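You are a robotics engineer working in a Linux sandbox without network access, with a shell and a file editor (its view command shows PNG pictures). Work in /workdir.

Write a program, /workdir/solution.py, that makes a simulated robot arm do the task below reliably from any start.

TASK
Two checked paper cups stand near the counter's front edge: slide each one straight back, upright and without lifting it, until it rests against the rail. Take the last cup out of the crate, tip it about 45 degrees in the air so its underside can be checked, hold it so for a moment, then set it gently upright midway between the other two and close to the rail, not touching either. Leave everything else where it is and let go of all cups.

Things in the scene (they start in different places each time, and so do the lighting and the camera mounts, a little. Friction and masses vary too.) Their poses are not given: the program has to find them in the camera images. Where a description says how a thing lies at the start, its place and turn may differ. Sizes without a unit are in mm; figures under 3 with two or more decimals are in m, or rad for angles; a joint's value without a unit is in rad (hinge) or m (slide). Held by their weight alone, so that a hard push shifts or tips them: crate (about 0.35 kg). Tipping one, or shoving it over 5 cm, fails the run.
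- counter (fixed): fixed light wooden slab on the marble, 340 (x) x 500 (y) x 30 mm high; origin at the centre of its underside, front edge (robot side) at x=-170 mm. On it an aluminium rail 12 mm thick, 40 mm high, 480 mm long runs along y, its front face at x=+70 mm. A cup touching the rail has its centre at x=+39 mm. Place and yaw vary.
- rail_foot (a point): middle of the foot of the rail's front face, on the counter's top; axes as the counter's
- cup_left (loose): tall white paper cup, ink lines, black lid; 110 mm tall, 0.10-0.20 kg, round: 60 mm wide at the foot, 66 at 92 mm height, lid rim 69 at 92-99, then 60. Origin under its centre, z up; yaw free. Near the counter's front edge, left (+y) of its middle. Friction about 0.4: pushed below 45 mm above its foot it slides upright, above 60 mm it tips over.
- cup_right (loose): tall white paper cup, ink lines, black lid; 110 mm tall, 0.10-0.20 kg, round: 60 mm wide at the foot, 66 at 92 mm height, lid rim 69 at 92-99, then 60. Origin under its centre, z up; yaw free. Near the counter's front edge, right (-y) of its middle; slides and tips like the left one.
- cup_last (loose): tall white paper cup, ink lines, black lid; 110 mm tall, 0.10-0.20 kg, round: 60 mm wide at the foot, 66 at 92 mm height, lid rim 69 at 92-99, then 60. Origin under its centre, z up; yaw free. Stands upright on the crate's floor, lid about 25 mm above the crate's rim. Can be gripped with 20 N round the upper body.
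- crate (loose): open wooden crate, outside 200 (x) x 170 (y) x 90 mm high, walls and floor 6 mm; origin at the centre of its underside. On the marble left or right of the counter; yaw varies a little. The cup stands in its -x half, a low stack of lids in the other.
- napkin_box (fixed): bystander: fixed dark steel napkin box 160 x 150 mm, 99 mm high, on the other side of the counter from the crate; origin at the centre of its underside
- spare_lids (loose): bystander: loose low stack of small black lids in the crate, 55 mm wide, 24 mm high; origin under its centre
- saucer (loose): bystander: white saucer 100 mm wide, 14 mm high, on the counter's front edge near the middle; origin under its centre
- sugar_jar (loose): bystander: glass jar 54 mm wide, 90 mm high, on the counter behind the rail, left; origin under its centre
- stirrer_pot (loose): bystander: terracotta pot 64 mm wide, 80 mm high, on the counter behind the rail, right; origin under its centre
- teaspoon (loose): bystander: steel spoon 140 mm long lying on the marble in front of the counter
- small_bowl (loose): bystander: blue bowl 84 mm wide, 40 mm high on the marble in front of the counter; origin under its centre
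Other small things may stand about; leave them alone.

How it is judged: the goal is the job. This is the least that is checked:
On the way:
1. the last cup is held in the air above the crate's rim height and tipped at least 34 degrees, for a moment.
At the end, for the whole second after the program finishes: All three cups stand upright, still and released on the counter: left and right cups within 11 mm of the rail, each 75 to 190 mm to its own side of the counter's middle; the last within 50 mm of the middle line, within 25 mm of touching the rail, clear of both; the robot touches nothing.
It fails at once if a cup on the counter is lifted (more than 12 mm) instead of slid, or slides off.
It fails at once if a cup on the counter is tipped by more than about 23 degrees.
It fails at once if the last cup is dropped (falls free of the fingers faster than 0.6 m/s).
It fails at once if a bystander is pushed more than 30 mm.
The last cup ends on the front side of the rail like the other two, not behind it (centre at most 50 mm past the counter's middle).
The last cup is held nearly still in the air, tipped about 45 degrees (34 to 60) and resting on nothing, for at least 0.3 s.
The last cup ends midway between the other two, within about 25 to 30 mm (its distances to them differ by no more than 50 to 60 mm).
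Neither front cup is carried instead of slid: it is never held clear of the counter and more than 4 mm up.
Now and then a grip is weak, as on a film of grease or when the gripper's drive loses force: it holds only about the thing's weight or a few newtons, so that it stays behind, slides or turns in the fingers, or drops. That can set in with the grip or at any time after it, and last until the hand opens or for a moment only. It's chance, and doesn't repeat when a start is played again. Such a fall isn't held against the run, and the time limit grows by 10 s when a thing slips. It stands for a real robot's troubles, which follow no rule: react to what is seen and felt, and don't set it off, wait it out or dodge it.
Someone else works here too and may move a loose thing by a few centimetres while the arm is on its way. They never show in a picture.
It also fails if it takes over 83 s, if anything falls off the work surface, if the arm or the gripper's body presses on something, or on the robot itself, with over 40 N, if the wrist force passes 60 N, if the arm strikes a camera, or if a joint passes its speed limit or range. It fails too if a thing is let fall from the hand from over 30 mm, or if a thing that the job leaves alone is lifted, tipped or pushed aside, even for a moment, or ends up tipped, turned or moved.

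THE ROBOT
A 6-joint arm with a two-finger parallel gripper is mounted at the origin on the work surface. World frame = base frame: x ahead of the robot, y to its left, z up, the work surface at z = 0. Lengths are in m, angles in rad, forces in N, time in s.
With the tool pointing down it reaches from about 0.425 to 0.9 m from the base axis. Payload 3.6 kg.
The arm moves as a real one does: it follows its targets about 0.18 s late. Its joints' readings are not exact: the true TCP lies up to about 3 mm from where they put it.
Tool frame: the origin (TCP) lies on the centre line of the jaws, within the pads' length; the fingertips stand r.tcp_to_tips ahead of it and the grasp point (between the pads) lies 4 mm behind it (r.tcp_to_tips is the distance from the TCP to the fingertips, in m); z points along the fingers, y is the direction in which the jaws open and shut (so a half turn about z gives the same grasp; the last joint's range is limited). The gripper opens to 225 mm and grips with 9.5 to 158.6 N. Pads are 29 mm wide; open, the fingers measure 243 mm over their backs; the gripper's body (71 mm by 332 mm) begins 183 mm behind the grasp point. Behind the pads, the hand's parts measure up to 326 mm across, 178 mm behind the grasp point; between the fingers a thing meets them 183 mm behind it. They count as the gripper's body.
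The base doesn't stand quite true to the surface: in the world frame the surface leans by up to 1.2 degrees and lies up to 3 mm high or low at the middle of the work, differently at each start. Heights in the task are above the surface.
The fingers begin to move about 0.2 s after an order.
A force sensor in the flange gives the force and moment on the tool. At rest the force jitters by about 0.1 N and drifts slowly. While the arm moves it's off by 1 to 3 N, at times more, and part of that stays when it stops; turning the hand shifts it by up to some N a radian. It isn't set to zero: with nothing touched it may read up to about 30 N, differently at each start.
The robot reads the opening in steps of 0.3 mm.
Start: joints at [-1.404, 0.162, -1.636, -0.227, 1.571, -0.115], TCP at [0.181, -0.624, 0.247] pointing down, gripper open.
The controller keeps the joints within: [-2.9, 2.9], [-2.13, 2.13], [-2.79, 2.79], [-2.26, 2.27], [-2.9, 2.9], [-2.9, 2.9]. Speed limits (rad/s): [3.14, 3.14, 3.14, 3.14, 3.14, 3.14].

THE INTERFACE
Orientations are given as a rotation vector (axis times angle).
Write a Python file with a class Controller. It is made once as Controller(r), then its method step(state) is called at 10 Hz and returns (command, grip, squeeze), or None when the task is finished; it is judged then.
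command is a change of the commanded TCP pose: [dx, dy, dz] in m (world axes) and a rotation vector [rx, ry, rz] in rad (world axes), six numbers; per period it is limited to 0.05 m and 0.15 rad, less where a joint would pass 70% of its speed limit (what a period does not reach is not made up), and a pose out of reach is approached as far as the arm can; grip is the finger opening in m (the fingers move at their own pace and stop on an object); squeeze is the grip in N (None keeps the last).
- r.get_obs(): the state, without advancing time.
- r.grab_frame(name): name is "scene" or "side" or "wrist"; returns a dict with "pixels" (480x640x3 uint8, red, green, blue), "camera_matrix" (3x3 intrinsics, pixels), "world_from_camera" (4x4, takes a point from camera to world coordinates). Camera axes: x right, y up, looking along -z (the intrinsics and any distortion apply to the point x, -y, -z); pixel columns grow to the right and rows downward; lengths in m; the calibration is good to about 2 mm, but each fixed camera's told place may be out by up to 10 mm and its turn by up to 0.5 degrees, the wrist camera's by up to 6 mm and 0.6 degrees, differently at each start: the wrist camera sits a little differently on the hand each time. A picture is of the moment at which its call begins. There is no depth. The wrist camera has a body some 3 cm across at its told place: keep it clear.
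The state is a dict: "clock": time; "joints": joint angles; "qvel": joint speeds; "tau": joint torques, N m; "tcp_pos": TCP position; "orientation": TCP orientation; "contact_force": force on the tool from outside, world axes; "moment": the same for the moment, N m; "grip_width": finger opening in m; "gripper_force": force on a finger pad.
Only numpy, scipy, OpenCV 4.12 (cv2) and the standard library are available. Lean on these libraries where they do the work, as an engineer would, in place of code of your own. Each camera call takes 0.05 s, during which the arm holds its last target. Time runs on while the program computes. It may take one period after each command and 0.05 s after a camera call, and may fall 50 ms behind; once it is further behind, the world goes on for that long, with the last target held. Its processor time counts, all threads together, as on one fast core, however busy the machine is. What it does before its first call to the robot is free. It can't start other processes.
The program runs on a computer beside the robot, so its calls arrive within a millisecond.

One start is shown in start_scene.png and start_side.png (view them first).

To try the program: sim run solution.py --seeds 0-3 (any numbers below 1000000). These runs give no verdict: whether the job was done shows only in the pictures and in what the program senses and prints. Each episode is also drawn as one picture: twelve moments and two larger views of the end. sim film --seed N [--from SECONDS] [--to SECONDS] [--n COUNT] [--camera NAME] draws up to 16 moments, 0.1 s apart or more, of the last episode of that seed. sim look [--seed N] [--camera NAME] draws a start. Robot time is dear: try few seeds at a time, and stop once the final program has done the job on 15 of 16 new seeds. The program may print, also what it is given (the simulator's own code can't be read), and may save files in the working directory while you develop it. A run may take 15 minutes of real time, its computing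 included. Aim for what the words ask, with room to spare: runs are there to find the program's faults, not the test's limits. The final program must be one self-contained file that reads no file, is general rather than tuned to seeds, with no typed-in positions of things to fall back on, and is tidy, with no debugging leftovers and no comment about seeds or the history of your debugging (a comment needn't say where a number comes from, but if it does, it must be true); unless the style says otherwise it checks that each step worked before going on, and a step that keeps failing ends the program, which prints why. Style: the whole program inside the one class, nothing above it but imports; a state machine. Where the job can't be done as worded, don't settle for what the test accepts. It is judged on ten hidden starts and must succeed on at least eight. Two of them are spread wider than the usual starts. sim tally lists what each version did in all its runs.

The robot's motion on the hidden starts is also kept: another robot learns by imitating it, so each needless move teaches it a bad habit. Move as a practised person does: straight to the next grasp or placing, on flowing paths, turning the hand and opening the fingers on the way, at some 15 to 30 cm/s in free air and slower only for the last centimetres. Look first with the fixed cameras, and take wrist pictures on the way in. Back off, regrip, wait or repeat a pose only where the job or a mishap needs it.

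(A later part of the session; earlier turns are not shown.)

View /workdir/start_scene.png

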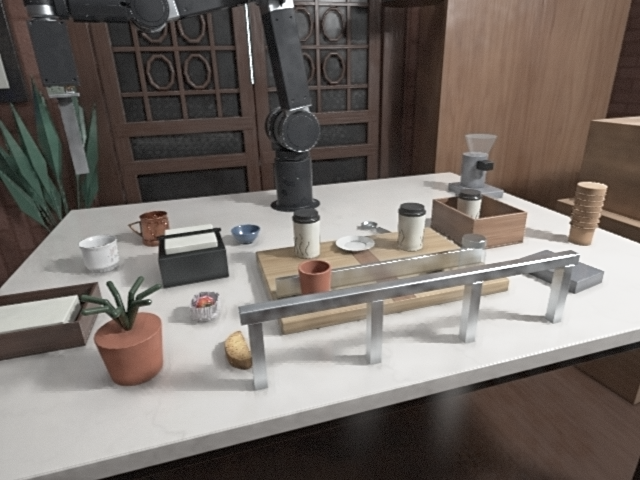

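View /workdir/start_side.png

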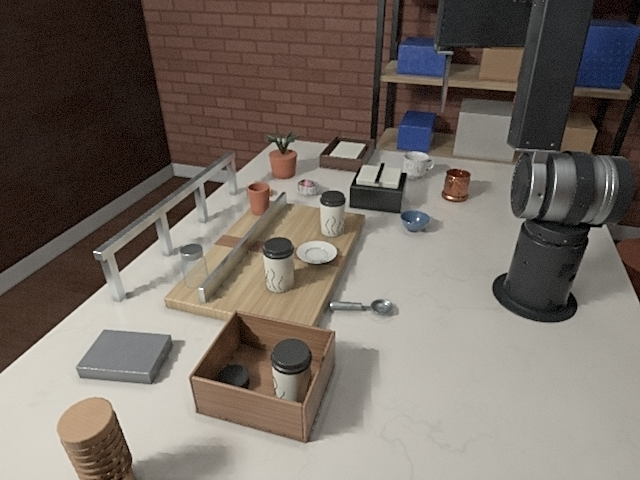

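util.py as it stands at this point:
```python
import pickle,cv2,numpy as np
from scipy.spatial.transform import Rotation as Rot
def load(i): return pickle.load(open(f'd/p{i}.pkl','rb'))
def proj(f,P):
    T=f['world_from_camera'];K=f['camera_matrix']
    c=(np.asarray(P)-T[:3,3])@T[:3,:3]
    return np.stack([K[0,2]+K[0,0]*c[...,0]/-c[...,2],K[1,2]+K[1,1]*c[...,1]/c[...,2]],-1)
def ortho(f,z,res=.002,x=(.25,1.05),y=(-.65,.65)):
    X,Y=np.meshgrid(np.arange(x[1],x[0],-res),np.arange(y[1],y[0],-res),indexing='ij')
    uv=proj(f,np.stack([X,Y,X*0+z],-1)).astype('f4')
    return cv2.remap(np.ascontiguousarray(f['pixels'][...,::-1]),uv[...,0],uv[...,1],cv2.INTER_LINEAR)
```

```bash
cd /workdir; cat > exp.py <<'E'
    def __init__(self, r):
        self.r=r; self.tips=r.tcp_to_tips; self.gen=None; self.vel=np.zeros(3); self.grip=.036; self.sq=10
    def hand(self,yaw,lean=0,roll=0):
        return self.turn(yaw)*Rotation.from_euler('yx',[-lean,roll])*Rotation.from_rotvec([np.pi,0,0])
    def step(self,st):
        self.st=st
        if self.gen is None:
            self.pos=st['tcp_pos'].copy(); self.rot=Rotation.from_rotvec(st['orientation']); self.gen=self.run()
        p,q=self.pos.copy(),self.rot
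        try: self.state=next(self.gen)
        except StopIteration: return None
        return np.r_[self.pos-p,(self.rot*q.inv()).as_rotvec()],self.grip,self.sq
    def tool(self):
        s=self.r.get_obs();T=np.eye(4);T[:3,:3]=Rotation.from_rotvec(s['orientation']).as_matrix();T[:3,3]=s['tcp_pos'];return T,s['grip_width']
    def wv(self):
        T,w=self.tool(); return self.make_view(self.r.grab_frame('wrist'),w,T)
    def go(self,name,p,R,v,shots=0,stop=None):
        p0,R0=self.pos.copy(),self.rot; rv=(R*R0.inv()).as_rotvec()
        n=int(max(np.linalg.norm(p-p0)/v,np.linalg.norm(rv)/.7,.3)*10)+1
        for i in range(1,n+1):
            s=i/n
            if stop is None: s=s*s*(3-2*s)
            elif stop(): return
            if shots and i%shots==0: self.r.grab_frame('wrist')
            self.pos=p0+s*(p-p0); self.rot=Rotation.from_rotvec(s*rv)*R0
            yield name
    def wait(self,name,n):
        for i in range(n): yield name
    def run(self):
        T,w=self.tool(); self.mount=self.calibrate_wrist(self.r.grab_frame('wrist'),w,T); self.mount[2,3]-=.007
        v=self.make_view(self.r.grab_frame('side'))
        k,s=self.find_slab(v,self.COUNTER,np.array([.62,0,.03]),(.45,.6),np.radians(np.arange(-18,19,3)))
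        W=lambda g:k[:3]+self.turn(k[3]).apply(g)
        cups=[self.find_cup(v,W(g),h,k[3]) for g,h in [((-.07,-.145,0),(.11,.1)),((-.07,.145,0),(.11,.1)),((-.1,-.43,-.024),(.16,.14)),((-.1,.43,-.024),(.16,.14))]]
        last=max(cups[2:],key=lambda c:c[1])[0]
        for i in (0,1):
            c=cups[i][0]; R=self.hand(k[3],.2)
            yield from self.go('fly',c+[-.06,0,.15],R,.2,5)
            yield from self.wait('w',3)
            v=self.wv()
            if i==0: k,s=self.fit_slab(v,self.COUNTER,k,(25,8,3)); print('counter',k,s)
            c,s=self.find_cup(v,c,(.06,.06)); c,s2=self.fit_cup(v,c); print('cup',c,s,s2)
            ex=self.turn(k[3]).apply([1,0,0]); R=self.hand(k[3],.2); loc=self.turn(-k[3]).apply(c-k[:3])
            yield from self.go('down',c-.06*ex+[0,0,.026],R,.12,3)
            e=c+ex*(.039-loc[0]-.033)+[0,0,.026]
            yield from self.go('push',e-.012*ex,R,.1,4)
            yield from self.wait('w',3)
            f0=self.st['contact_force']
            yield from self.go('creep',e+.015*ex,R,.015,0,lambda:(f0-self.st['contact_force'])@ex>3)
            yield from self.wait('w',3); self.wv()
            print('end',(self.st['tcp_pos']-e)@ex)
            yield from self.go('back',self.pos-.03*ex,R,.1); self.wv()
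            yield from self.go('up',self.pos+[0,0,.13],R,.15); self.wv()
            cups[i]=c+ex*(.039-loc[0])
        self.grip=.09; R=self.hand(k[3])
        yield from self.go('fly',last+[0,0,.16],R,.2,5)
        yield from self.wait('w',3)
        v=self.wv();c,s=self.find_cup(v,last,(.06,.06)); c,s2=self.fit_cup(v,c); print('cup',c,s,s2)
        yield from self.go('down',c+[0,0,.058],R,.1,3)
        yield from self.wait('w',2); self.wv()
        self.grip=.04;self.sq=20
        yield from self.wait('close',10); self.wv()
        yield from self.go('lift',c+[0,0,.18],R,.12,3)
        sd=np.sign(last[1]-k[1])
        yield from self.go('tilt',W([-.07,sd*.14,.15]),self.hand(k[3],0,sd*np.pi/4),.15,4)
        yield from self.wait('hold',7); self.wv(); self.r.grab_frame('side');self.r.grab_frame('scene')
        g=(cups[0]+cups[1])/2-.008*ex
        yield from self.go('untilt',g+[0,0,.11],R,.15,4)
        yield from self.go('lower',g+[0,0,.07],R,.08);yield from self.wait('w',3)
        f0=self.st['contact_force']
        yield from self.go('creep',g+[0,0,.04],R,.015,0,lambda:(self.st['contact_force']-f0)[2]>3)
        yield from self.wait('w',3); print('set',self.st['tcp_pos']-g)
        self.grip=.09
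        yield from self.wait('open',6)
        yield from self.go('up',g+[0,0,.17],R,.12);yield from self.wait('w',3);self.wv()
E
cat > wrap.txt <<'E'


import pickle as _pk, os as _os, time as _tm
_Base = Controller
class _R:
    def __init__(s, r, log): s.r=r; s.log=log; s.tcp_to_tips=r.tcp_to_tips; s.owner=None
    def get_obs(s): return s.r.get_obs()
    def grab_frame(s, n):
        o=s.r.get_obs(); f=s.r.grab_frame(n); s.log['frames'].append((n,o,f,str(getattr(s.owner,'state','')))); return f
class Controller(_Base):
    def __init__(s, r):
        s._log={'frames':[],'steps':[]}; w=_R(r,s._log); w.owner=s; super().__init__(w)
    def step(s, st):
        t=_tm.process_time()
        try: out=super().step(st)
        except Exception:
            s._dump(); raise
        s._log['steps'].append((st,str(getattr(s,'state','')),s.pos.copy(),out,_tm.process_time()-t))
        if out is None: s._dump()
        return out
    def _dump(s):
        n=len([f for f in _os.listdir('d') if f.startswith('run')]); s._log['mount']=s.mount
        _pk.dump(s._log,open(f'd/run{n}.pkl','wb')); print('log',n)
E
cat head.py exp.py vision.py wrap.txt > dev.py; sim run dev.py --seeds 11
cat > showlog.py <<'E'
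from util import *
import sys
np.set_printoptions(suppress=True,precision=2,linewidth=200,floatmode='fixed')
L=pickle.load(open(f'd/run{sys.argv[1]}.pkl','rb'));f0=L['steps'][0][0]['contact_force']
a,b=(float(x) for x in sys.argv[2:4]) if len(sys.argv)>2 else (0,999)
for st,n,p,o,t in L['steps']:
    if a<=st['clock']<=b: print(f"{st['clock']:.2f} {n:8s}",(st['tcp_pos']*1e3).round().astype(int),((p-st['tcp_pos'])*1e3).round(1),st['contact_force']-f0,f"w{st['grip_width']*1e3:.1f} g{st['gripper_force']:.1f} qv{abs(st['qvel']).max():.2f} {t*1e3:.0f}ms")
E
python3 showlog.py 0
```

```text
seed 11: ran (34.93 s, 0.08 s of it while the program computed)
  peaks (forces smoothed over 0.04 s; joint_speed as a share of its limit): {'wrist_N': 40.11, 'joint_speed': 0.27}
  printed:
    counter [ 0.63561523  0.09191119  0.01941633 -0.02574694] 0.8125
    cup [ 0.57555405 -0.04143172  0.0136089 ] 0.81221074 0.9
    end -0.001809715755886489
    cup [0.58673724 0.21729241 0.01285519] 0.8175647 0.9833333333333333
    end 0.0010327340941020796
    cup [ 0.4502665   0.49612071 -0.02301134] 0.8602372 0.75
    set [0.00356393 0.00079641 0.04474254]
    log 0
seed 11 drawn, picture: /workdir/pics/film_24_11.png
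1 run
0.00 fly      [ 181 -624  246] [ 0.80  1.40 -0.20] [0.00 0.00 0.00] w224.9 g0.0 qv0.00 228ms
0.28 fly      [ 181 -624  246] [ 3.30  5.50 -0.60] [0.10 0.02 0.08] w224.9 g0.0 qv0.00 0ms
0.38 fly      [ 181 -624  246] [ 7.40 12.10 -1.40] [ 0.46 -1.39  1.92] w224.9 g0.0 qv0.01 0ms
0.48 fly      [ 181 -621  245] [12.10 18.00 -1.20] [-0.70 -1.02 -0.78] w216.6 g0.0 qv0.12 0ms
0.58 fly      [ 184 -616  245] [16.10 24.30 -2.20] [-0.33 -0.53  0.28] w203.6 g0.0 qv0.18 6ms
0.73 fly      [ 191 -606  244] [17.20 27.60 -3.30] [-0.76 -1.85 -0.20] w183.4 g0.0 qv0.19 0ms
0.83 fly      [ 196 -598  243] [20.90 34.30 -4.20] [ 0.19 -2.56  0.99] w170.1 g0.0 qv0.27 0ms
0.93 fly      [ 203 -587  242] [24.00 39.80 -5.10] [ 0.15 -2.18  0.25] w156.5 g0.0 qv0.33 0ms
1.03 fly      [ 212 -573  241] [26.70 44.60 -5.70] [-0.62 -0.86  0.73] w142.9 g0.0 qv0.37 0ms
1.13 fly      [ 221 -558  239] [29.10 48.90 -6.30] [-0.69 -0.04 -2.20] w129.4 g0.0 qv0.39 7ms
1.28 fly      [ 235 -535  237] [28.20 47.40 -6.20] [-0.74  0.26  0.29] w109.1 g0.0 qv0.31 0ms
1.38 fly      [ 244 -520  235] [32.20 54.00 -6.90] [-0.17 -2.36 -0.29] w95.8 g0.0 qv0.38 0ms
1.48 fly      [ 256 -501  233] [34.60 58.30 -7.50] [ 0.50 -2.85 -0.10] w82.3 g0.0 qv0.41 0ms
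1.58 fly      [ 268 -480  231] [36.20 61.20 -7.90] [-0.83  0.22  1.10] w68.7 g0.0 qv0.41 0ms
1.68 fly      [ 282 -458  228] [37.40 63.30 -8.10] [ 0.12 -0.40  0.52] w55.1 g0.0 qv0.41 7ms
1.83 fly      [ 300 -428  225] [34.30 57.90 -7.50] [ 0.80 -1.82  0.39] w37.9 g0.0 qv0.30 0ms
1.93 fly      [ 311 -409  222] [37.60 63.50 -8.10] [ 0.44 -1.45 -0.64] w36.3 g0.0 qv0.39 0ms
2.03 fly      [ 325 -387  220] [38.90 65.90 -8.30] [ 1.32 -0.40 -0.09] w36.0 g0.0 qv0.45 0ms
2.13 fly      [ 340 -363  217] [39.30 66.80 -8.40] [ 1.83 -0.80  0.88] w36.0 g0.0 qv0.50 0ms
2.23 fly      [ 355 -338  214] [39.20 66.90 -8.40] [ 0.21  0.10 -0.17] w36.0 g0.0 qv0.53 5ms
2.38 fly      [ 374 -306  211] [34.60 58.70 -7.30] [ 1.41 -0.70  0.56] w36.0 g0.0 qv0.42 0ms
2.48 fly      [ 386 -286  208] [36.90 62.50 -7.70] [ 1.67 -1.87  1.43] w36.0 g0.0 qv0.50 0ms
2.58 fly      [ 399 -263  206] [37.00 62.90 -7.80] [ 0.63 -0.54  0.98] w36.0 g0.0 qv0.55 0ms
2.68 fly      [ 414 -240  203] [36.20 61.60 -7.60] [ 1.69 -0.39  1.38] w36.0 g0.0 qv0.57 0ms
2.78 fly      [ 427 -217  201] [34.90 59.50 -7.90] [ 3.52 -0.81  1.80] w36.0 g0.0 qv0.57 4ms
2.93 fly      [ 445 -188  200] [28.80 49.90 -9.60] [ 0.75 -0.92  2.93] w36.0 g0.0 qv0.41 0ms
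3.03 fly      [ 456 -170  199] [ 29.10  50.40 -10.10] [ 2.34 -0.63  1.36] w36.0 g0.0 qv0.46 0ms
3.13 fly      [ 468 -150  197] [ 27.60  47.90 -10.00] [0.69 0.25 1.45] w36.0 g0.0 qv0.47 0ms
3.23 fly      [ 479 -131  195] [25.30 43.70 -9.70] [ 2.01 -0.84  0.23] w36.0 g0.0 qv0.45 0ms
3.33 fly      [ 490 -113  193] [22.70 39.10 -9.20] [ 2.66  0.90 -0.26] w36.0 g0.0 qv0.41 2ms
3.48 fly      [502 -92 190] [17.20 29.30 -8.00] [1.79 1.26 2.30] w36.0 g0.0 qv0.27 0ms
3.58 fly      [508 -81 187] [16.80 27.30 -5.80] [ 1.02 -0.12  1.87] w36.0 g0.0 qv0.27 0ms
3.68 fly      [513 -70 183] [15.30 22.60 -2.90] [0.74 2.09 1.62] w36.0 g0.0 qv0.25 0ms
3.78 fly      [518 -60 180] [13.20 16.50  0.10] [1.89 1.55 0.31] w36.0 g0.0 qv0.21 0ms
3.88 fly      [523 -52 179] [ 9.20 10.10  1.10] [ 2.07  2.48 -0.19] w36.0 g0.0 qv0.16 6ms
4.03 w        [529 -45 180] [3.40 3.40 0.40] [1.89 1.36 0.83] w36.0 g0.0 qv0.06 0ms
4.13 w        [530 -43 180] [1.50 1.50 0.10] [ 0.99  0.73 -0.08] w36.0 g0.0 qv0.03 0ms
4.23 w        [531 -43 180] [ 0.70  0.70 -0.20] [1.35 1.24 0.53] w36.0 g0.0 qv0.01 0ms
4.33 down     [532 -42 180] [-0.00  0.50 -3.10] [1.26 0.57 0.46] w36.0 g0.0 qv0.00 50ms
4.48 down     [532 -42 180] [ -1.30   0.60 -10.80] [1.03 1.19 0.62] w36.0 g0.0 qv0.03 0ms
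4.58 down     [534 -43 181] [ -4.60   1.30 -23.10] [ 0.14  1.23 -0.03] w36.0 g0.0 qv0.13 3ms
4.73 down     [534 -43 176] [ -6.70   1.60 -32.10] [0.71 1.29 1.82] w36.0 g0.0 qv0.23 0ms
4.83 down     [533 -43 166] [ -6.80   1.50 -39.30] [1.17 1.44 1.53] w36.0 g0.0 qv0.41 0ms
4.93 down     [531 -43 154] [ -7.50   1.60 -44.70] [2.01 0.64 1.86] w36.0 g0.0 qv0.57 4ms
5.08 down     [529 -42 135] [ -7.10   1.50 -42.50] [-0.23  0.07  1.68] w36.0 g0.0 qv0.54 0ms
5.18 down     [528 -42 122] [ -7.90   1.60 -45.60] [1.12 2.08 2.33] w36.0 g0.0 qv0.70 0ms
5.28 down     [526 -42 106] [ -7.90   1.60 -44.10] [1.78 0.58 1.49] w36.0 g0.0 qv0.80 3ms
5.43 down     [523 -41  84] [ -6.20   1.30 -34.00] [1.13 1.53 1.40] w36.0 g0.0 qv0.62 0ms
5.53 down     [522 -41  72] [ -6.00   1.20 -29.70] [1.86 2.33 2.15] w36.0 g0.0 qv0.67 0ms
5.63 down     [520 -41  60] [ -4.70   1.10 -20.50] [ 1.21  1.92 -0.50] w36.0 g0.0 qv0.60 3ms
5.78 push     [518 -41  48] [-0.70  0.70 -8.20] [ 0.73  0.28 -0.28] w36.0 g0.0 qv0.29 0ms
5.88 push     [518 -41  44] [ 6.00  0.40 -4.20] [1.60 0.36 0.30] w36.0 g0.0 qv0.15 0ms
5.98 push     [518 -40  41] [15.10  0.10 -1.70] [1.50 0.63 1.76] w36.0 g0.0 qv0.08 0ms
6.08 push     [518 -40  39] [26.20 -1.00  0.90] [-2.23  1.94 -0.88] w36.0 g0.0 qv0.12 6ms
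6.23 push     [530 -40  40] [27.50 -0.50 -0.80] [0.43 0.59 0.37] w36.0 g0.0 qv0.20 0ms
6.33 push     [538 -41  40] [32.80 -0.60 -0.50] [-0.99 -0.12  0.72] w36.0 g1.1 qv0.28 0ms
6.43 push     [549 -41  40] [35.20 -0.60 -0.50] [-0.31  1.19 -0.40] w36.0 g0.2 qv0.34 0ms
6.53 push     [562 -41  40] [35.40 -0.60 -0.60] [-0.18  0.98  0.04] w36.0 g0.2 qv0.36 5ms
6.68 push     [579 -42  40] [29.40 -0.40 -0.60] [0.23 1.32 0.60] w36.0 g0.2 qv0.28 1ms
6.78 push     [590 -42  40] [28.00 -0.40 -0.50] [0.82 1.34 0.41] w36.0 g0.3 qv0.31 0ms
6.88 push     [601 -42  40] [22.90 -0.30 -0.60] [1.44 0.91 1.96] w36.0 g0.2 qv0.30 0ms
6.98 push     [611 -43  40] [15.00 -0.00 -0.60] [2.29 0.61 1.24] w36.0 g0.3 qv0.25 4ms
7.13 w        [621 -43  40] [ 5.20  0.20 -0.60] [0.91 1.27 1.13] w36.0 g0.3 qv0.12 0ms
7.23 w        [624 -43  40] [ 2.00  0.30 -0.60] [0.89 1.19 0.95] w36.0 g0.3 qv0.06 0ms
7.33 w        [625 -43  40] [ 0.70  0.30 -0.60] [0.53 0.99 0.98] w36.0 g0.3 qv0.02 1ms
7.43 creep    [626 -43  40] [ 1.70  0.30 -0.60] [0.48 0.99 1.17] w36.0 g0.3 qv0.01 1ms
7.53 creep    [626 -43  40] [ 3.00  0.20 -0.60] [0.20 1.00 1.17] w36.0 g0.3 qv0.01 0ms
7.63 creep    [627 -43  40] [ 3.60  0.20 -0.50] [-0.03  1.10  1.55] w36.0 g0.3 qv0.03 0ms
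7.73 creep    [628 -43  40] [ 3.90  0.20 -0.50] [0.60 1.10 1.05] w36.0 g0.3 qv0.04 0ms
7.83 creep    [630 -43  40] [ 4.00  0.20 -0.50] [0.78 1.10 1.33] w36.0 g0.3 qv0.04 0ms
7.93 creep    [631 -43  40] [ 4.00  0.20 -0.50] [-0.01  1.30  1.01] w36.0 g0.3 qv0.04 0ms
8.03 creep    [633 -43  40] [ 4.00  0.20 -0.50] [-0.09  0.81  0.98] w36.0 g0.3 qv0.04 0ms
8.13 creep    [634 -43  40] [ 3.90  0.20 -0.60] [0.97 0.79 0.90] w36.0 g0.3 qv0.04 0ms
8.23 w        [635 -43  40] [ 2.80  0.30 -0.30] [-7.35  1.39  6.31] w36.0 g3.7 qv0.04 0ms
8.33 w        [636 -43  40] [2.10 0.30 0.10] [-19.39   2.36  16.18] w36.0 g9.4 qv0.02 0ms
8.43 w        [636 -43  39] [1.90 0.30 0.30] [-25.45   2.84  20.85] w36.0 g12.3 qv0.01 0ms
8.53 back     [636 -43  39] [-2.90  0.50  0.40] [-27.28   3.35  22.11] w36.0 g13.1 qv0.00 20ms
8.68 back     [636 -43  39] [-13.20   0.70   0.40] [-27.87   3.41  22.61] w36.0 g13.3 qv0.00 0ms
8.78 back     [636 -43  39] [-23.10   0.90   0.70] [ 3.40 -0.74  4.15] w36.0 g0.6 qv0.05 0ms
8.88 back     [629 -42  37] [-21.30  -0.30   2.50] [ 3.36 -0.26  0.35] w36.0 g0.1 qv0.25 0ms
8.98 up       [620 -41  38] [-12.30  -0.90   6.50] [ 0.92  1.06 -0.01] w36.0 g0.0 qv0.26 12ms
9.13 up       [611 -42  39] [-2.90 -0.10 17.00] [ 0.47  0.22 -0.22] w36.0 g0.0 qv0.10 0ms
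9.23 up       [611 -43  44] [-2.60  0.70 29.20] [3.48 0.02 1.32] w36.0 g0.0 qv0.19 0ms
9.33 up       [607 -42  50] [ 0.80  0.10 43.50] [ 1.77  2.00 -1.05] w36.0 g0.0 qv0.43 0ms
9.43 up       [605 -42  61] [ 3.50 -0.30 53.90] [ 0.93  1.86 -1.98] w36.0 g0.0 qv0.60 0ms
9.53 up       [605 -42  79] [ 3.10 -0.10 57.10] [ 1.62  1.49 -1.72] w36.0 g0.0 qv0.72 0ms
9.63 up       [605 -42  99] [ 2.70  0.00 54.50] [ 1.16  1.87 -0.16] w36.0 g0.0 qv0.77 0ms
9.73 up       [606 -42 119] [ 2.40  0.10 46.20] [1.30 1.59 0.41] w36.0 g0.0 qv0.73 0ms
9.83 up       [606 -42 138] [ 2.30  0.10 32.10] [ 1.44 -0.08  2.08] w36.0 g0.0 qv0.61 0ms
9.93 fly      [606 -42 152] [ 1.20  3.90 17.40] [0.80 0.64 3.03] w36.0 g0.0 qv0.43 14ms
10.08 fly      [606 -42 164] [-1.60 14.70  6.10] [2.19 1.36 1.87] w36.0 g0.0 qv0.16 0ms
10.18 fly      [606 -42 167] [-5.80 30.40  3.70] [ 1.64 -1.63  1.14] w36.0 g0.0 qv0.06 0ms
10.28 fly      [606 -34 170] [-11.30  44.10   1.70] [ 1.71 -1.89 -0.18] w36.0 g0.0 qv0.21 0ms
10.38 fly      [606 -21 175] [-18.20  55.30  -1.90] [ 1.79 -1.09  2.31] w36.0 g0.0 qv0.29 3ms
10.53 fly      [599   3 175] [-18.10  58.10  -0.80] [3.04 0.17 0.18] w36.0 g0.0 qv0.30 0ms
10.63 fly      [593  22 175] [-20.10  67.60   0.30] [ 1.77 -0.62  0.74] w36.0 g0.0 qv0.41 0ms
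10.73 fly      [587  45 175] [-21.50  71.90   0.50] [ 1.18 -0.44 -0.56] w36.0 g0.0 qv0.49 1ms
10.83 fly      [580  72 176] [-21.70  72.30   0.50] [0.87 0.25 0.31] w36.0 g0.0 qv0.54 0ms
10.93 fly      [573  99 178] [-21.00  69.40   0.40] [ 2.05  1.02 -0.55] w36.0 g0.0 qv0.55 4ms
11.08 fly      [563 135 179] [-16.60  55.20   0.30] [0.60 0.02 1.12] w36.0 g0.0 qv0.40 0ms
11.18 fly      [556 155 177] [-13.70  51.70   2.00] [0.54 1.14 0.19] w36.0 g0.0 qv0.43 0ms
11.28 fly      [547 175 176] [-8.40 42.00  3.80] [ 1.87  1.83 -0.65] w36.0 g0.0 qv0.41 0ms
11.38 fly      [542 193 178] [-4.30 27.60  2.20] [0.28 2.16 0.92] w36.0 g0.0 qv0.34 0ms
11.48 w        [539 207 180] [-1.00 13.60 -0.30] [-0.27  3.47  0.75] w36.0 g0.0 qv0.23 0ms
11.58 w        [538 215 181] [ 0.10  5.50 -1.30] [0.46 2.13 0.42] w36.0 g0.0 qv0.11 0ms
11.68 w        [538 219 181] [ 0.50  2.10 -1.20] [1.63 1.41 0.44] w36.0 g0.0 qv0.04 0ms
11.78 down     [538 220 181] [ 0.10  1.00 -3.70] [1.62 1.02 0.93] w36.0 g0.0 qv0.02 32ms
11.93 down     [538 220 180] [ -0.60   0.50 -10.80] [1.08 0.83 0.78] w36.0 g0.0 qv0.02 0ms
12.03 down     [538 220 179] [ -1.40   0.20 -20.70] [-0.16  0.84 -0.95] w36.0 g0.0 qv0.07 3ms
12.18 down     [540 221 174] [ -4.50  -0.80 -31.10] [1.53 1.53 2.30] w36.0 g0.0 qv0.23 0ms
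12.28 down     [538 221 166] [ -4.70  -0.80 -38.80] [1.01 0.28 2.47] w36.0 g0.0 qv0.38 1ms
12.38 down     [537 221 153] [ -5.00  -0.90 -44.00] [0.66 0.90 2.12] w36.0 g0.0 qv0.51 5ms
12.53 down     [536 220 134] [ -4.60  -0.80 -41.80] [-0.15 -0.60  2.56] w36.0 g0.0 qv0.48 0ms
12.63 down     [535 220 121] [ -5.30  -1.00 -45.10] [1.49 0.55 1.91] w36.0 g0.0 qv0.61 0ms
12.73 down     [534 220 104] [ -5.20  -1.00 -43.50] [1.45 0.75 0.43] w36.0 g0.0 qv0.67 6ms
12.88 down     [532 220  83] [ -3.90  -0.70 -33.40] [2.01 1.04 1.49] w36.0 g0.0 qv0.51 0ms
12.98 down     [531 220  71] [ -3.80  -0.80 -29.10] [1.51 0.46 1.65] w36.0 g0.0 qv0.53 0ms
13.08 down     [530 219  59] [ -2.90  -0.60 -19.90] [0.29 0.37 0.55] w36.0 g0.0 qv0.47 6ms
13.23 push     [528 219  46] [ 0.90 -0.30 -7.40] [0.56 0.99 0.35] w36.0 g0.0 qv0.24 0ms
13.33 push     [528 219  42] [ 8.00 -0.30 -3.50] [1.29 0.96 0.19] w36.0 g0.0 qv0.12 0ms
13.43 push     [528 219  40] [18.00 -0.40 -1.20] [2.53 1.24 1.68] w36.0 g0.0 qv0.07 0ms
13.53 push     [529 219  37] [29.60 -0.80  1.40] [-1.88  0.41 -0.65] w36.0 g0.0 qv0.13 3ms
13.68 push     [542 219  39] [30.60 -1.30 -0.60] [-0.36  1.09  0.61] w36.0 g0.0 qv0.20 0ms
13.78 push     [552 218  39] [35.40 -0.60 -0.50] [-1.00  2.25  1.14] w36.0 g0.4 qv0.28 0ms
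13.88 push     [564 217  39] [36.90 -0.30 -0.50] [1.94 1.35 0.57] w36.0 g0.2 qv0.34 0ms
13.98 push     [578 217  39] [35.80 -0.10 -0.60] [1.37 1.24 0.93] w36.0 g0.2 qv0.36 2ms
14.13 push     [596 216  39] [27.90  0.10 -0.60] [0.45 1.43 0.43] w36.0 g0.2 qv0.27 0ms
14.23 push     [606 216  39] [24.30 -0.10 -0.50] [0.60 1.12 0.83] w36.0 g0.2 qv0.29 0ms
14.33 push     [616 216  39] [16.40 -0.00 -0.60] [0.91 0.74 0.24] w36.0 g0.2 qv0.26 0ms
14.43 w        [625 216  39] [ 8.10  0.20 -0.60] [1.20 0.91 0.64] w36.0 g0.2 qv0.18 0ms
14.53 w        [630 216  39] [ 3.00  0.30 -0.60] [1.76 0.11 1.20] w36.0 g0.2 qv0.09 0ms
14.63 w        [632 216  39] [ 1.00  0.40 -0.50] [1.15 1.17 1.26] w36.0 g0.2 qv0.03 0ms
14.73 creep    [632 216  39] [ 1.80  0.30 -0.50] [0.67 1.09 1.19] w36.0 g0.2 qv0.01 0ms
14.83 creep    [633 216  39] [ 3.00  0.20 -0.60] [0.25 1.34 1.40] w36.0 g0.2 qv0.01 0ms
14.93 creep    [634 216  39] [ 3.70  0.20 -0.50] [0.67 1.40 1.59] w36.0 g0.2 qv0.03 0ms
15.03 creep    [635 216  39] [ 3.90  0.20 -0.50] [0.49 1.14 1.27] w36.0 g0.2 qv0.04 0ms
15.13 creep    [636 216  39] [ 3.90  0.20 -0.60] [0.48 0.98 1.50] w36.0 g0.2 qv0.04 0ms
15.23 creep    [638 216  39] [ 4.00  0.20 -0.50] [0.35 1.22 1.14] w36.0 g0.2 qv0.04 0ms
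15.33 creep    [639 216  39] [ 3.90  0.20 -0.60] [0.80 1.19 0.79] w36.0 g0.2 qv0.04 0ms
15.43 creep    [641 216  39] [ 4.00  0.20 -0.50] [0.37 0.77 0.98] w36.0 g0.2 qv0.04 0ms
15.53 creep    [642 216  39] [ 4.00  0.20 -0.50] [0.61 1.08 1.00] w36.0 g0.2 qv0.04 0ms
15.63 creep    [644 216  39] [ 4.00  0.20 -0.50] [0.98 1.32 1.60] w36.0 g0.4 qv0.04 0ms
15.73 w        [645 216  39] [ 3.00  0.10 -0.20] [-7.25  0.46  6.21] w36.0 g3.7 qv0.03 0ms
15.83 w        [645 216  39] [ 2.30 -0.20  0.20] [-18.20  -1.08  13.97] w36.0 g9.0 qv0.02 0ms
15.93 w        [646 216  38] [ 2.10 -0.20  0.40] [-23.59  -1.73  18.03] w36.0 g11.5 qv0.01 0ms
16.03 back     [646 216  38] [-2.70 -0.10  0.40] [-25.36  -1.87  19.37] w36.0 g12.4 qv0.00 18ms
16.18 back     [646 216  38] [-13.10   0.20   0.40] [-23.81  -1.60  18.00] w36.0 g12.2 qv0.00 0ms
16.28 back     [646 216  38] [-23.10   0.50   0.70] [-0.01  2.46  9.96] w36.0 g3.7 qv0.04 0ms
16.38 back     [640 214  36] [-21.80   2.10   2.70] [ 4.05 -0.39 -0.45] w36.0 g0.0 qv0.24 0ms
16.48 up       [631 214  37] [-12.90   2.10   6.70] [0.14 0.34 0.91] w36.0 g0.0 qv0.25 16ms
16.63 up       [621 216  38] [-3.30  0.70 17.10] [0.58 1.70 0.04] w36.0 g0.0 qv0.09 0ms
16.73 up       [620 216  43] [-2.60  0.00 29.50] [ 0.57  1.08 -0.26] w36.0 g0.0 qv0.16 0ms
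16.83 up       [618 216  50] [ 0.20  0.50 43.30] [ 1.79  1.42 -0.06] w36.0 g0.0 qv0.38 0ms
16.93 up       [614 215  60] [ 3.40  1.10 54.10] [ 1.35  1.48 -1.59] w36.0 g0.0 qv0.52 0ms
17.03 up       [615 216  78] [ 3.10  0.90 57.20] [ 1.09 -0.02 -2.06] w36.0 g0.0 qv0.63 0ms
17.13 up       [615 216  98] [ 2.70  0.80 54.60] [ 2.35  0.90 -0.39] w36.0 g0.0 qv0.68 0ms
17.23 up       [615 216 118] [ 2.40  0.70 46.20] [0.93 0.69 0.75] w36.0 g0.0 qv0.65 0ms
17.33 up       [616 216 137] [ 2.30  0.60 32.10] [ 1.87 -0.10  2.44] w36.0 g0.0 qv0.55 0ms
17.43 fly      [616 216 152] [ 0.70  3.50 17.30] [0.79 1.34 2.57] w36.0 g0.0 qv0.39 20ms
17.58 fly      [616 216 163] [-3.80 11.50  5.20] [2.10 1.27 1.79] w36.0 g0.0 qv0.16 0ms
17.68 fly      [615 218 166] [-10.30  22.60   2.20] [ 2.72 -1.37  0.92] w36.0 g0.0 qv0.11 0ms
17.78 fly      [613 223 168] [-16.80  33.70   0.80] [ 3.16 -1.06  1.53] w44.3 g0.0 qv0.14 0ms
17.88 fly      [608 233 168] [-22.50  43.50   0.10] [ 2.48 -2.10  2.19] w57.3 g0.0 qv0.21 7ms
18.03 fly      [599 252 169] [-25.10  47.20  -0.50] [ 2.25 -1.69  0.89] w77.3 g0.0 qv0.22 0ms
18.13 fly      [591 267 169] [-30.30  56.60  -1.00] [ 1.60 -1.45  0.18] w88.1 g0.0 qv0.31 0ms
18.23 fly      [581 286 170] [-33.90  62.50  -2.70] [ 1.76  0.97 -1.92] w89.7 g0.0 qv0.37 0ms
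18.33 fly      [570 308 173] [-36.50  65.90  -5.50] [1.80 0.16 1.57] w90.0 g0.0 qv0.40 0ms
18.43 fly      [558 331 174] [-37.80  67.90  -6.50] [ 1.15 -1.12 -1.25] w90.0 g0.0 qv0.42 4ms
18.58 fly      [541 363 173] [-33.40  59.90  -6.60] [0.62 0.89 0.96] w90.0 g0.0 qv0.31 0ms
18.68 fly      [530 384 173] [-34.60  62.00  -6.60] [ 1.49 -0.44 -0.12] w90.0 g0.0 qv0.35 0ms
18.78 fly      [518 406 173] [-33.20  59.20  -6.60] [1.93 0.72 1.34] w90.0 g0.0 qv0.36 0ms
18.88 fly      [506 429 173] [-30.00  53.20  -6.60] [2.90 0.64 1.29] w90.0 g0.0 qv0.34 0ms
18.98 fly      [494 450 173] [-25.50  44.90  -6.50] [1.25 1.43 0.95] w90.0 g0.0 qv0.32 7ms
19.13 fly      [481 474 172] [-16.40  28.70  -5.60] [1.83 2.18 1.62] w90.0 g0.0 qv0.21 0ms
19.23 fly      [474 486 170] [-11.30  19.90  -3.80] [2.13 1.00 1.02] w90.0 g0.0 qv0.19 0ms
19.33 w        [469 496 168] [-5.70 10.20 -2.30] [2.35 2.41 0.12] w90.0 g0.0 qv0.14 0ms
19.43 w        [465 502 167] [-2.30  4.30 -1.40] [ 2.08  2.20 -0.49] w90.0 g0.0 qv0.07 0ms
19.53 w        [464 504 167] [-0.90  1.70 -0.90] [2.33 1.08 0.47] w90.0 g0.0 qv0.03 0ms
19.63 down     [463 505 167] [-0.70  0.80 -2.60] [2.65 0.79 0.35] w90.0 g0.0 qv0.01 27ms
19.78 down     [463 505 166] [-0.90  0.00 -7.70] [2.68 0.34 0.57] w90.0 g0.0 qv0.00 0ms
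19.88 down     [463 505 166] [ -1.50  -0.60 -15.30] [2.36 0.25 0.68] w90.0 g0.0 qv0.02 3ms
20.03 down     [464 507 163] [ -3.60  -2.50 -23.40] [2.51 0.93 1.73] w90.0 g0.0 qv0.14 0ms
20.13 down     [463 506 157] [ -3.80  -2.70 -29.10] [3.36 1.17 1.05] w90.0 g0.0 qv0.22 0ms
20.23 down     [462 505 147] [ -3.80  -2.70 -33.00] [2.95 1.29 2.40] w90.0 g0.0 qv0.29 5ms
20.38 down     [460 503 132] [ -3.10  -2.10 -31.70] [ 2.59 -0.31  2.07] w90.0 g0.0 qv0.27 0ms
20.48 down     [459 503 122] [ -3.70  -2.60 -35.60] [2.29 1.75 2.18] w90.0 g0.0 qv0.34 0ms
20.58 down     [458 502 110] [ -3.80  -2.70 -36.50] [2.48 0.72 0.07] w90.0 g0.0 qv0.38 3ms
20.73 down     [456 500  92] [ -3.00  -2.00 -30.80] [ 1.77  0.69 -0.18] w90.0 g0.0 qv0.30 0ms
20.83 down     [455 499  81] [ -3.20  -2.20 -30.90] [2.23 0.42 1.37] w90.0 g0.0 qv0.34 0ms
20.93 down     [454 499  70] [ -2.80  -1.90 -27.30] [1.69 1.52 0.81] w90.0 g0.0 qv0.34 3ms
21.08 down     [452 497  55] [ -1.70  -0.90 -18.00] [2.12 0.15 0.17] w90.0 g0.0 qv0.23 0ms
21.18 down     [452 497  48] [ -1.30  -0.70 -13.00] [3.51 0.48 1.61] w90.0 g0.0 qv0.21 0ms
21.28 w        [451 496  42] [-0.60 -0.20 -6.70] [2.89 1.15 0.07] w90.0 g0.0 qv0.15 0ms
21.38 w        [450 496  38] [-0.20  0.20 -2.90] [ 2.40  0.37 -0.11] w90.0 g0.0 qv0.08 0ms
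21.48 close    [450 496  36] [-0.10  0.30 -1.30] [2.56 0.65 0.46] w90.0 g0.0 qv0.03 18ms
21.63 close    [450 496  36] [-0.10  0.20 -0.80] [2.44 1.12 0.57] w90.0 g0.0 qv0.01 0ms
21.73 close    [450 496  36] [-0.10  0.20 -0.70] [2.00 0.88 0.61] w90.0 g0.0 qv0.00 0ms
21.83 close    [450 496  36] [-0.10  0.30 -0.60] [1.82 1.23 1.00] w81.7 g0.0 qv0.00 0ms
21.93 close    [450 496  36] [-0.00  0.20 -0.60] [1.60 2.04 1.61] w68.7 g0.2 qv0.00 0ms
22.03 close    [450 496  36] [ 0.00  0.20 -0.60] [2.33 0.60 2.18] w67.0 g20.0 qv0.00 0ms
22.13 close    [450 496  36] [-0.00  0.20 -0.60] [2.09 0.62 2.40] w67.0 g20.0 qv0.00 0ms
22.23 close    [450 496  36] [-0.00  0.20 -0.60] [2.32 0.62 2.36] w67.0 g20.0 qv0.00 0ms
22.33 close    [450 496  36] [-0.00  0.10 -0.70] [2.20 0.69 2.48] w67.0 g20.0 qv0.00 0ms
22.43 close    [450 496  36] [-0.00  0.20 -0.60] [2.36 0.53 2.31] w67.0 g20.0 qv0.00 0ms
22.53 lift     [450 496  36] [0.00 0.10 2.20] [2.30 1.02 0.33] w67.3 g12.4 qv0.00 16ms
22.68 lift     [450 496  36] [-0.00  0.10 10.00] [2.28 1.05 0.57] w67.3 g11.6 qv0.00 0ms
22.78 lift     [450 496  36] [ 0.00  0.20 21.60] [3.11 1.97 2.22] w67.3 g11.6 qv0.02 4ms
22.93 lift     [447 493  37] [ 3.70  3.40 34.30] [ 1.85  0.71 -3.20] w67.0 g11.6 qv0.19 0ms
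23.03 lift     [447 493  47] [ 2.90  2.70 40.90] [ 1.39  1.49 -3.33] w66.8 g20.0 qv0.29 0ms
23.13 lift     [449 495  61] [ 1.60  1.60 43.70] [ 2.98  2.08 -2.79] w66.8 g20.0 qv0.37 5ms
23.28 lift     [449 495  80] [ 1.10  1.00 40.20] [ 3.32  0.90 -3.30] w66.8 g20.0 qv0.33 0ms
23.38 lift     [449 495  93] [ 1.30  1.30 42.10] [ 2.94  0.39 -3.28] w66.8 g20.0 qv0.40 0ms
23.48 lift     [449 495 107] [ 1.10  1.20 38.90] [ 2.53  1.78 -1.84] w66.8 g20.0 qv0.42 3ms
23.63 lift     [449 495 127] [ 0.80  0.80 27.10] [ 1.42  1.72 -1.82] w66.8 g20.0 qv0.30 0ms
23.73 lift     [449 495 137] [ 0.90  0.90 19.70] [ 2.23  1.95 -2.97] w66.8 g20.0 qv0.28 0ms
23.83 tilt     [450 496 147] [ 1.20 -1.40  9.90] [ 1.92  1.68 -0.66] w66.8 g20.0 qv0.21 0ms
23.93 tilt     [450 496 153] [ 3.50 -7.10  3.90] [ 2.57  1.63 -0.54] w66.8 g20.0 qv0.09 0ms
24.03 tilt     [450 496 157] [  7.50 -15.90   0.90] [ 1.28  2.40 -2.71] w66.8 g20.0 qv0.07 0ms
24.13 tilt     [452 494 160] [ 11.00 -24.80  -1.40] [ 1.63  3.72 -0.99] w66.8 g20.0 qv0.22 3ms
24.28 tilt     [456 484 160] [ 12.70 -28.70  -0.60] [ 0.80  1.74 -2.20] w66.8 g20.0 qv0.29 0ms
24.38 tilt     [460 475 159] [ 16.00 -35.70   0.40] [ 1.55  4.06 -3.37] w66.8 g20.0 qv0.40 0ms
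24.48 tilt     [465 464 160] [ 18.40 -41.30   0.70] [ 1.55  3.08 -0.92] w66.8 g20.0 qv0.48 0ms
24.58 tilt     [472 449 160] [ 20.10 -45.70   1.00] [ 1.65  1.81 -1.16] w66.8 g20.0 qv0.52 5ms
24.73 tilt     [482 428 161] [ 19.20 -43.70   1.00] [-0.32  1.37 -1.25] w66.8 g20.0 qv0.45 0ms
24.83 tilt     [488 414 162] [ 21.70 -49.20   1.20] [ 0.68  0.67 -1.05] w66.8 g20.0 qv0.58 0ms
24.93 tilt     [496 397 163] [ 22.70 -51.40   1.60] [ 1.77 -0.38 -1.31] w66.8 g20.0 qv0.67 0ms
25.03 tilt     [505 378 163] [ 22.80 -51.70   1.80] [ 2.82  0.19 -2.84] w66.8 g20.0 qv0.72 7ms
25.18 tilt     [516 352 164] [ 20.00 -44.70   1.70] [ 1.89 -0.73 -1.94] w66.8 g20.0 qv0.55 0ms
25.28 tilt     [523 337 166] [ 20.00 -46.70   1.00] [-0.27 -1.43 -2.83] w66.8 g20.0 qv0.66 0ms
25.38 tilt     [533 320 168] [ 17.40 -45.30  -0.80] [ 0.56 -2.06 -3.37] w66.8 g20.0 qv0.71 1ms
25.48 tilt     [541 302 170] [ 15.80 -41.30  -2.00] [ 1.20 -3.31 -4.14] w66.8 g20.0 qv0.71 5ms
25.63 tilt     [548 281 171] [ 13.70 -31.00  -2.30] [ 3.21 -1.66 -1.72] w66.8 g20.0 qv0.50 0ms
25.73 tilt     [552 269 170] [ 14.30 -28.10  -0.90] [ 1.85 -0.42 -3.38] w66.8 g20.0 qv0.54 0ms
25.83 tilt     [557 258 170] [ 11.60 -22.10  -1.10] [ 1.82 -1.48 -4.27] w66.8 g20.0 qv0.50 0ms
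25.93 tilt     [561 248 171] [  8.00 -14.10  -1.50] [ 2.75 -2.73 -3.80] w66.8 g20.0 qv0.40 5ms
26.08 hold     [566 238 171] [ 3.60 -4.60 -1.80] [ 1.83 -1.85 -3.82] w66.8 g20.0 qv0.19 0ms
26.18 hold     [567 235 171] [ 1.80 -1.80 -1.70] [ 2.72 -2.53 -3.77] w66.8 g20.0 qv0.11 0ms
26.28 hold     [568 234 171] [ 0.80 -0.50 -1.30] [ 1.87 -2.72 -3.75] w66.8 g20.0 qv0.04 0ms
26.38 hold     [569 234 170] [ 0.40 -0.00 -0.90] [ 1.81 -2.52 -3.72] w66.8 g20.0 qv0.02 0ms
26.48 hold     [569 234 170] [ 0.20  0.10 -0.70] [ 2.00 -1.75 -3.43] w66.8 g20.0 qv0.01 0ms
26.58 hold     [569 233 170] [ 0.10  0.20 -0.60] [ 1.95 -1.80 -3.53] w66.8 g20.0 qv0.00 0ms
26.68 hold     [569 233 170] [ 0.10  0.20 -0.50] [ 1.98 -1.86 -3.66] w66.8 g20.0 qv0.00 0ms
26.78 untilt   [569 233 170] [ 1.70 -2.20 -1.30] [ 1.99 -1.69 -3.76] w66.8 g20.0 qv0.00 32ms
27.03 untilt   [569 233 170] [ 6.00 -9.10 -3.60] [ 1.65 -1.83 -3.96] w66.8 g20.0 qv0.01 0ms
27.13 untilt   [571 232 171] [ 11.40 -18.50  -7.40] [ 1.96 -1.53 -2.64] w66.8 g20.0 qv0.15 0ms
27.23 untilt   [573 226 168] [ 18.00 -25.60  -8.70] [ 2.36 -2.87 -3.71] w66.8 g20.0 qv0.34 5ms
27.38 untilt   [579 215 164] [ 22.20 -30.50  -9.50] [ 0.68 -1.52 -3.55] w66.8 g20.0 qv0.39 0ms
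27.48 untilt   [585 206 160] [ 27.20 -37.50 -11.10] [ 0.75 -1.18 -3.22] w66.8 g20.0 qv0.59 0ms
27.58 untilt   [593 193 156] [ 30.10 -41.60 -12.00] [ 1.63 -1.81 -4.32] w66.8 g20.0 qv0.74 0ms
27.68 untilt   [603 178 151] [ 31.30 -43.10 -12.10] [ 0.93 -0.98 -1.36] w66.8 g20.0 qv0.82 3ms
27.83 untilt   [617 156 144] [ 27.50 -37.20 -10.50] [ 0.50 -1.34 -0.67] w66.8 g20.0 qv0.64 0ms
27.93 untilt   [626 143 140] [ 27.50 -37.00 -10.30] [ 1.07 -0.02 -2.34] w66.8 g20.0 qv0.76 0ms
28.03 untilt   [636 128 135] [ 24.40 -32.70  -9.20] [ 1.16  1.18 -1.48] w66.8 g20.0 qv0.76 0ms
28.13 untilt   [646 114 132] [ 19.10 -25.60  -7.50] [ 1.30  0.69 -0.01] w66.8 g20.0 qv0.69 1ms
28.28 untilt   [657  98 128] [  9.30 -12.70  -4.50] [ 1.61  1.89 -0.33] w66.8 g20.0 qv0.39 0ms
28.38 lower    [662  92 126] [ 4.10 -5.90 -7.10] [ 1.88  1.09 -1.90] w66.8 g20.0 qv0.31 0ms
28.48 lower    [665  87 125] [  1.40  -1.40 -15.40] [ 2.73  1.71 -0.35] w66.8 g20.0 qv0.18 0ms
28.58 lower    [665  86 121] [  1.90   0.20 -23.20] [-0.29  1.13 -2.81] w66.8 g20.0 qv0.08 0ms
28.68 lower    [669  85 117] [ -2.50   0.40 -29.90] [3.95 0.87 2.29] w66.8 g20.0 qv0.28 0ms
28.78 lower    [669  85 108] [ -2.90   0.40 -24.50] [ 2.04  0.47 -0.38] w66.8 g20.0 qv0.29 0ms
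28.88 w        [671  86 100] [ -4.30   0.00 -16.40] [-9.95  1.55 35.35] w66.8 g20.0 qv0.27 0ms
28.98 w        [672  86  94] [ -5.50  -0.30 -11.20] [-9.82  2.70 34.84] w66.8 g20.0 qv0.13 0ms
29.08 w        [672  86  91] [-5.20 -0.40 -8.00] [-11.26   2.87  34.40] w66.8 g20.0 qv0.05 0ms
29.18 creep    [672  86  90] [-5.50 -0.30 -8.60] [-12.69   2.80  37.67] w66.8 g20.0 qv0.02 0ms
29.28 creep    [672  86  90] [-5.70 -0.40 -9.90] [-12.45   2.59  38.96] w66.8 g20.0 qv0.02 0ms
29.38 creep    [672  86  89] [ -5.70  -0.40 -10.50] [-12.02   2.94  36.79] w66.8 g20.0 qv0.03 0ms
29.48 creep    [672  86  88] [ -5.70  -0.30 -10.60] [-12.20   3.11  37.53] w66.8 g20.0 qv0.04 0ms
29.58 creep    [672  86  87] [ -5.60  -0.40 -10.50] [-12.23   3.19  37.16] w66.5 g20.0 qv0.04 0ms
29.68 creep    [672  86  85] [ -5.40  -0.30 -10.40] [-12.07   3.26  34.69] w66.5 g20.0 qv0.04 0ms
29.78 creep    [672  86  83] [ -5.20  -0.30 -10.10] [-11.50   4.08  33.99] w66.5 g20.0 qv0.04 0ms
29.88 creep    [671  86  82] [-5.00 -0.40 -9.90] [-11.75   4.16  33.60] w66.5 g20.0 qv0.04 0ms
29.98 creep    [671  86  80] [-5.00 -0.40 -9.90] [-12.76   5.26  34.75] w66.2 g19.6 qv0.04 0ms
30.08 creep    [671  86  79] [-4.90 -0.40 -9.80] [-12.92   5.25  33.55] w66.2 g19.6 qv0.04 0ms
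30.18 creep    [671  86  77] [-4.80 -0.40 -9.70] [-13.85   5.86  33.36] w66.2 g19.6 qv0.04 0ms
30.28 creep    [671  86  76] [-4.70 -0.40 -9.60] [-14.10   5.87  33.26] w65.9 g19.6 qv0.04 0ms
30.38 creep    [671  86  74] [-4.60 -0.40 -9.50] [-14.23   5.97  33.26] w65.9 g19.6 qv0.04 0ms
30.48 creep    [671  86  73] [-4.50 -0.40 -9.40] [-14.64   6.82  33.00] w65.9 g19.6 qv0.04 0ms
30.58 creep    [671  86  71] [-4.30 -0.60 -9.30] [-14.79   5.73  32.77] w65.6 g19.5 qv0.04 0ms
30.68 creep    [671  86  70] [-4.20 -0.70 -9.10] [-15.15   5.50  32.73] w65.6 g19.5 qv0.04 0ms
30.78 creep    [671  86  68] [-4.20 -0.70 -9.10] [-15.53   5.55  31.85] w65.6 g19.5 qv0.04 0ms
30.88 creep    [671  86  66] [-4.10 -0.70 -9.00] [-15.76   5.50  32.29] w65.4 g19.5 qv0.04 0ms
30.98 creep    [670  87  65] [-3.90 -0.80 -8.80] [-15.78   5.19  31.78] w65.4 g19.5 qv0.04 0ms
31.08 creep    [670  86  63] [-3.90 -0.80 -8.80] [-16.23   5.92  31.89] w65.1 g19.5 qv0.04 0ms
31.18 creep    [670  87  62] [-3.80 -0.80 -8.70] [-16.91   6.44  31.68] w65.1 g19.5 qv0.04 0ms
31.28 w        [670  87  60] [-3.70 -0.80 -7.20] [-17.55   6.39  31.71] w64.8 g19.5 qv0.04 0ms
31.38 w        [670  87  59] [-3.60 -0.80 -5.80] [-17.98   6.43  31.66] w64.8 g19.5 qv0.03 0ms
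31.48 w        [670  87  58] [-3.60 -0.80 -5.00] [-17.77   5.93  31.66] w64.8 g19.5 qv0.01 0ms
31.58 open     [670  87  58] [-3.60 -0.80 -4.70] [-18.10   6.48  31.92] w64.8 g19.5 qv0.00 0ms
31.68 open     [670  87  58] [-3.60 -0.80 -4.80] [-18.27   6.37  32.77] w64.8 g19.5 qv0.00 0ms
31.78 open     [670  87  58] [-3.70 -0.80 -4.80] [-18.34   6.55  32.88] w64.8 g19.5 qv0.00 0ms
31.88 open     [669  86  56] [-2.40 -0.50 -2.80] [2.15 1.42 0.01] w73.1 g0.0 qv0.01 0ms
31.98 open     [668  86  55] [-1.50 -0.50 -1.60] [2.88 0.78 0.89] w85.6 g0.0 qv0.01 0ms
32.08 open     [667  86  54] [-0.70 -0.40 -1.00] [2.51 1.87 0.64] w89.5 g0.0 qv0.01 0ms
32.18 up       [667  86  54] [-0.30 -0.20  2.40] [2.33 0.64 0.75] w90.0 g0.0 qv0.01 0ms
32.28 up       [667  86  54] [-0.10 -0.20 10.90] [2.49 1.06 0.96] w90.0 g0.0 qv0.00 0ms
32.38 up       [667  86  54] [-0.00 -0.20 23.30] [4.37 0.63 3.05] w90.0 g0.0 qv0.04 0ms
32.48 up       [662  86  54] [ 4.30 -0.10 37.90] [ 0.55  1.25 -3.66] w90.0 g0.0 qv0.25 0ms
32.58 up       [662  86  65] [ 4.10 -0.10 44.80] [ 1.51  1.49 -2.26] w90.0 g0.0 qv0.32 0ms
32.68 up       [664  86  79] [ 2.60 -0.10 47.90] [ 2.79  0.37 -1.84] w90.0 g0.0 qv0.40 0ms
32.78 up       [664  86  95] [ 2.30 -0.10 49.50] [ 1.73  0.87 -1.19] w90.0 g0.0 qv0.46 0ms
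32.88 up       [664  86 111] [ 2.00 -0.10 48.00] [2.28 1.84 0.33] w90.0 g0.0 qv0.48 0ms
32.98 up       [665  86 129] [ 1.80 -0.10 43.40] [ 2.35  0.93 -0.42] w90.0 g0.0 qv0.47 0ms
33.08 up       [665  86 145] [ 1.60 -0.20 35.70] [ 1.11 -0.34 -0.13] w90.0 g0.0 qv0.43 0ms
33.18 up       [665  86 159] [ 1.50 -0.20 24.60] [2.41 2.51 0.99] w90.0 g0.0 qv0.35 0ms
33.28 w        [665  86 169] [ 1.40 -0.20 13.80] [2.56 0.94 0.52] w90.0 g0.0 qv0.25 0ms
33.38 w        [665  86 177] [ 1.00 -0.20  6.30] [2.31 1.66 1.21] w90.0 g0.0 qv0.13 0ms
33.48 w        [666  86 181] [ 0.70 -0.20  2.60] [2.24 1.73 0.34] w90.0 g0.0 qv0.05 0ms
33.58 w        [666  86 182] [ 0.60 -0.20  1.10] [2.30 0.70 0.26] w90.0 g0.0 qv0.02 15ms
```

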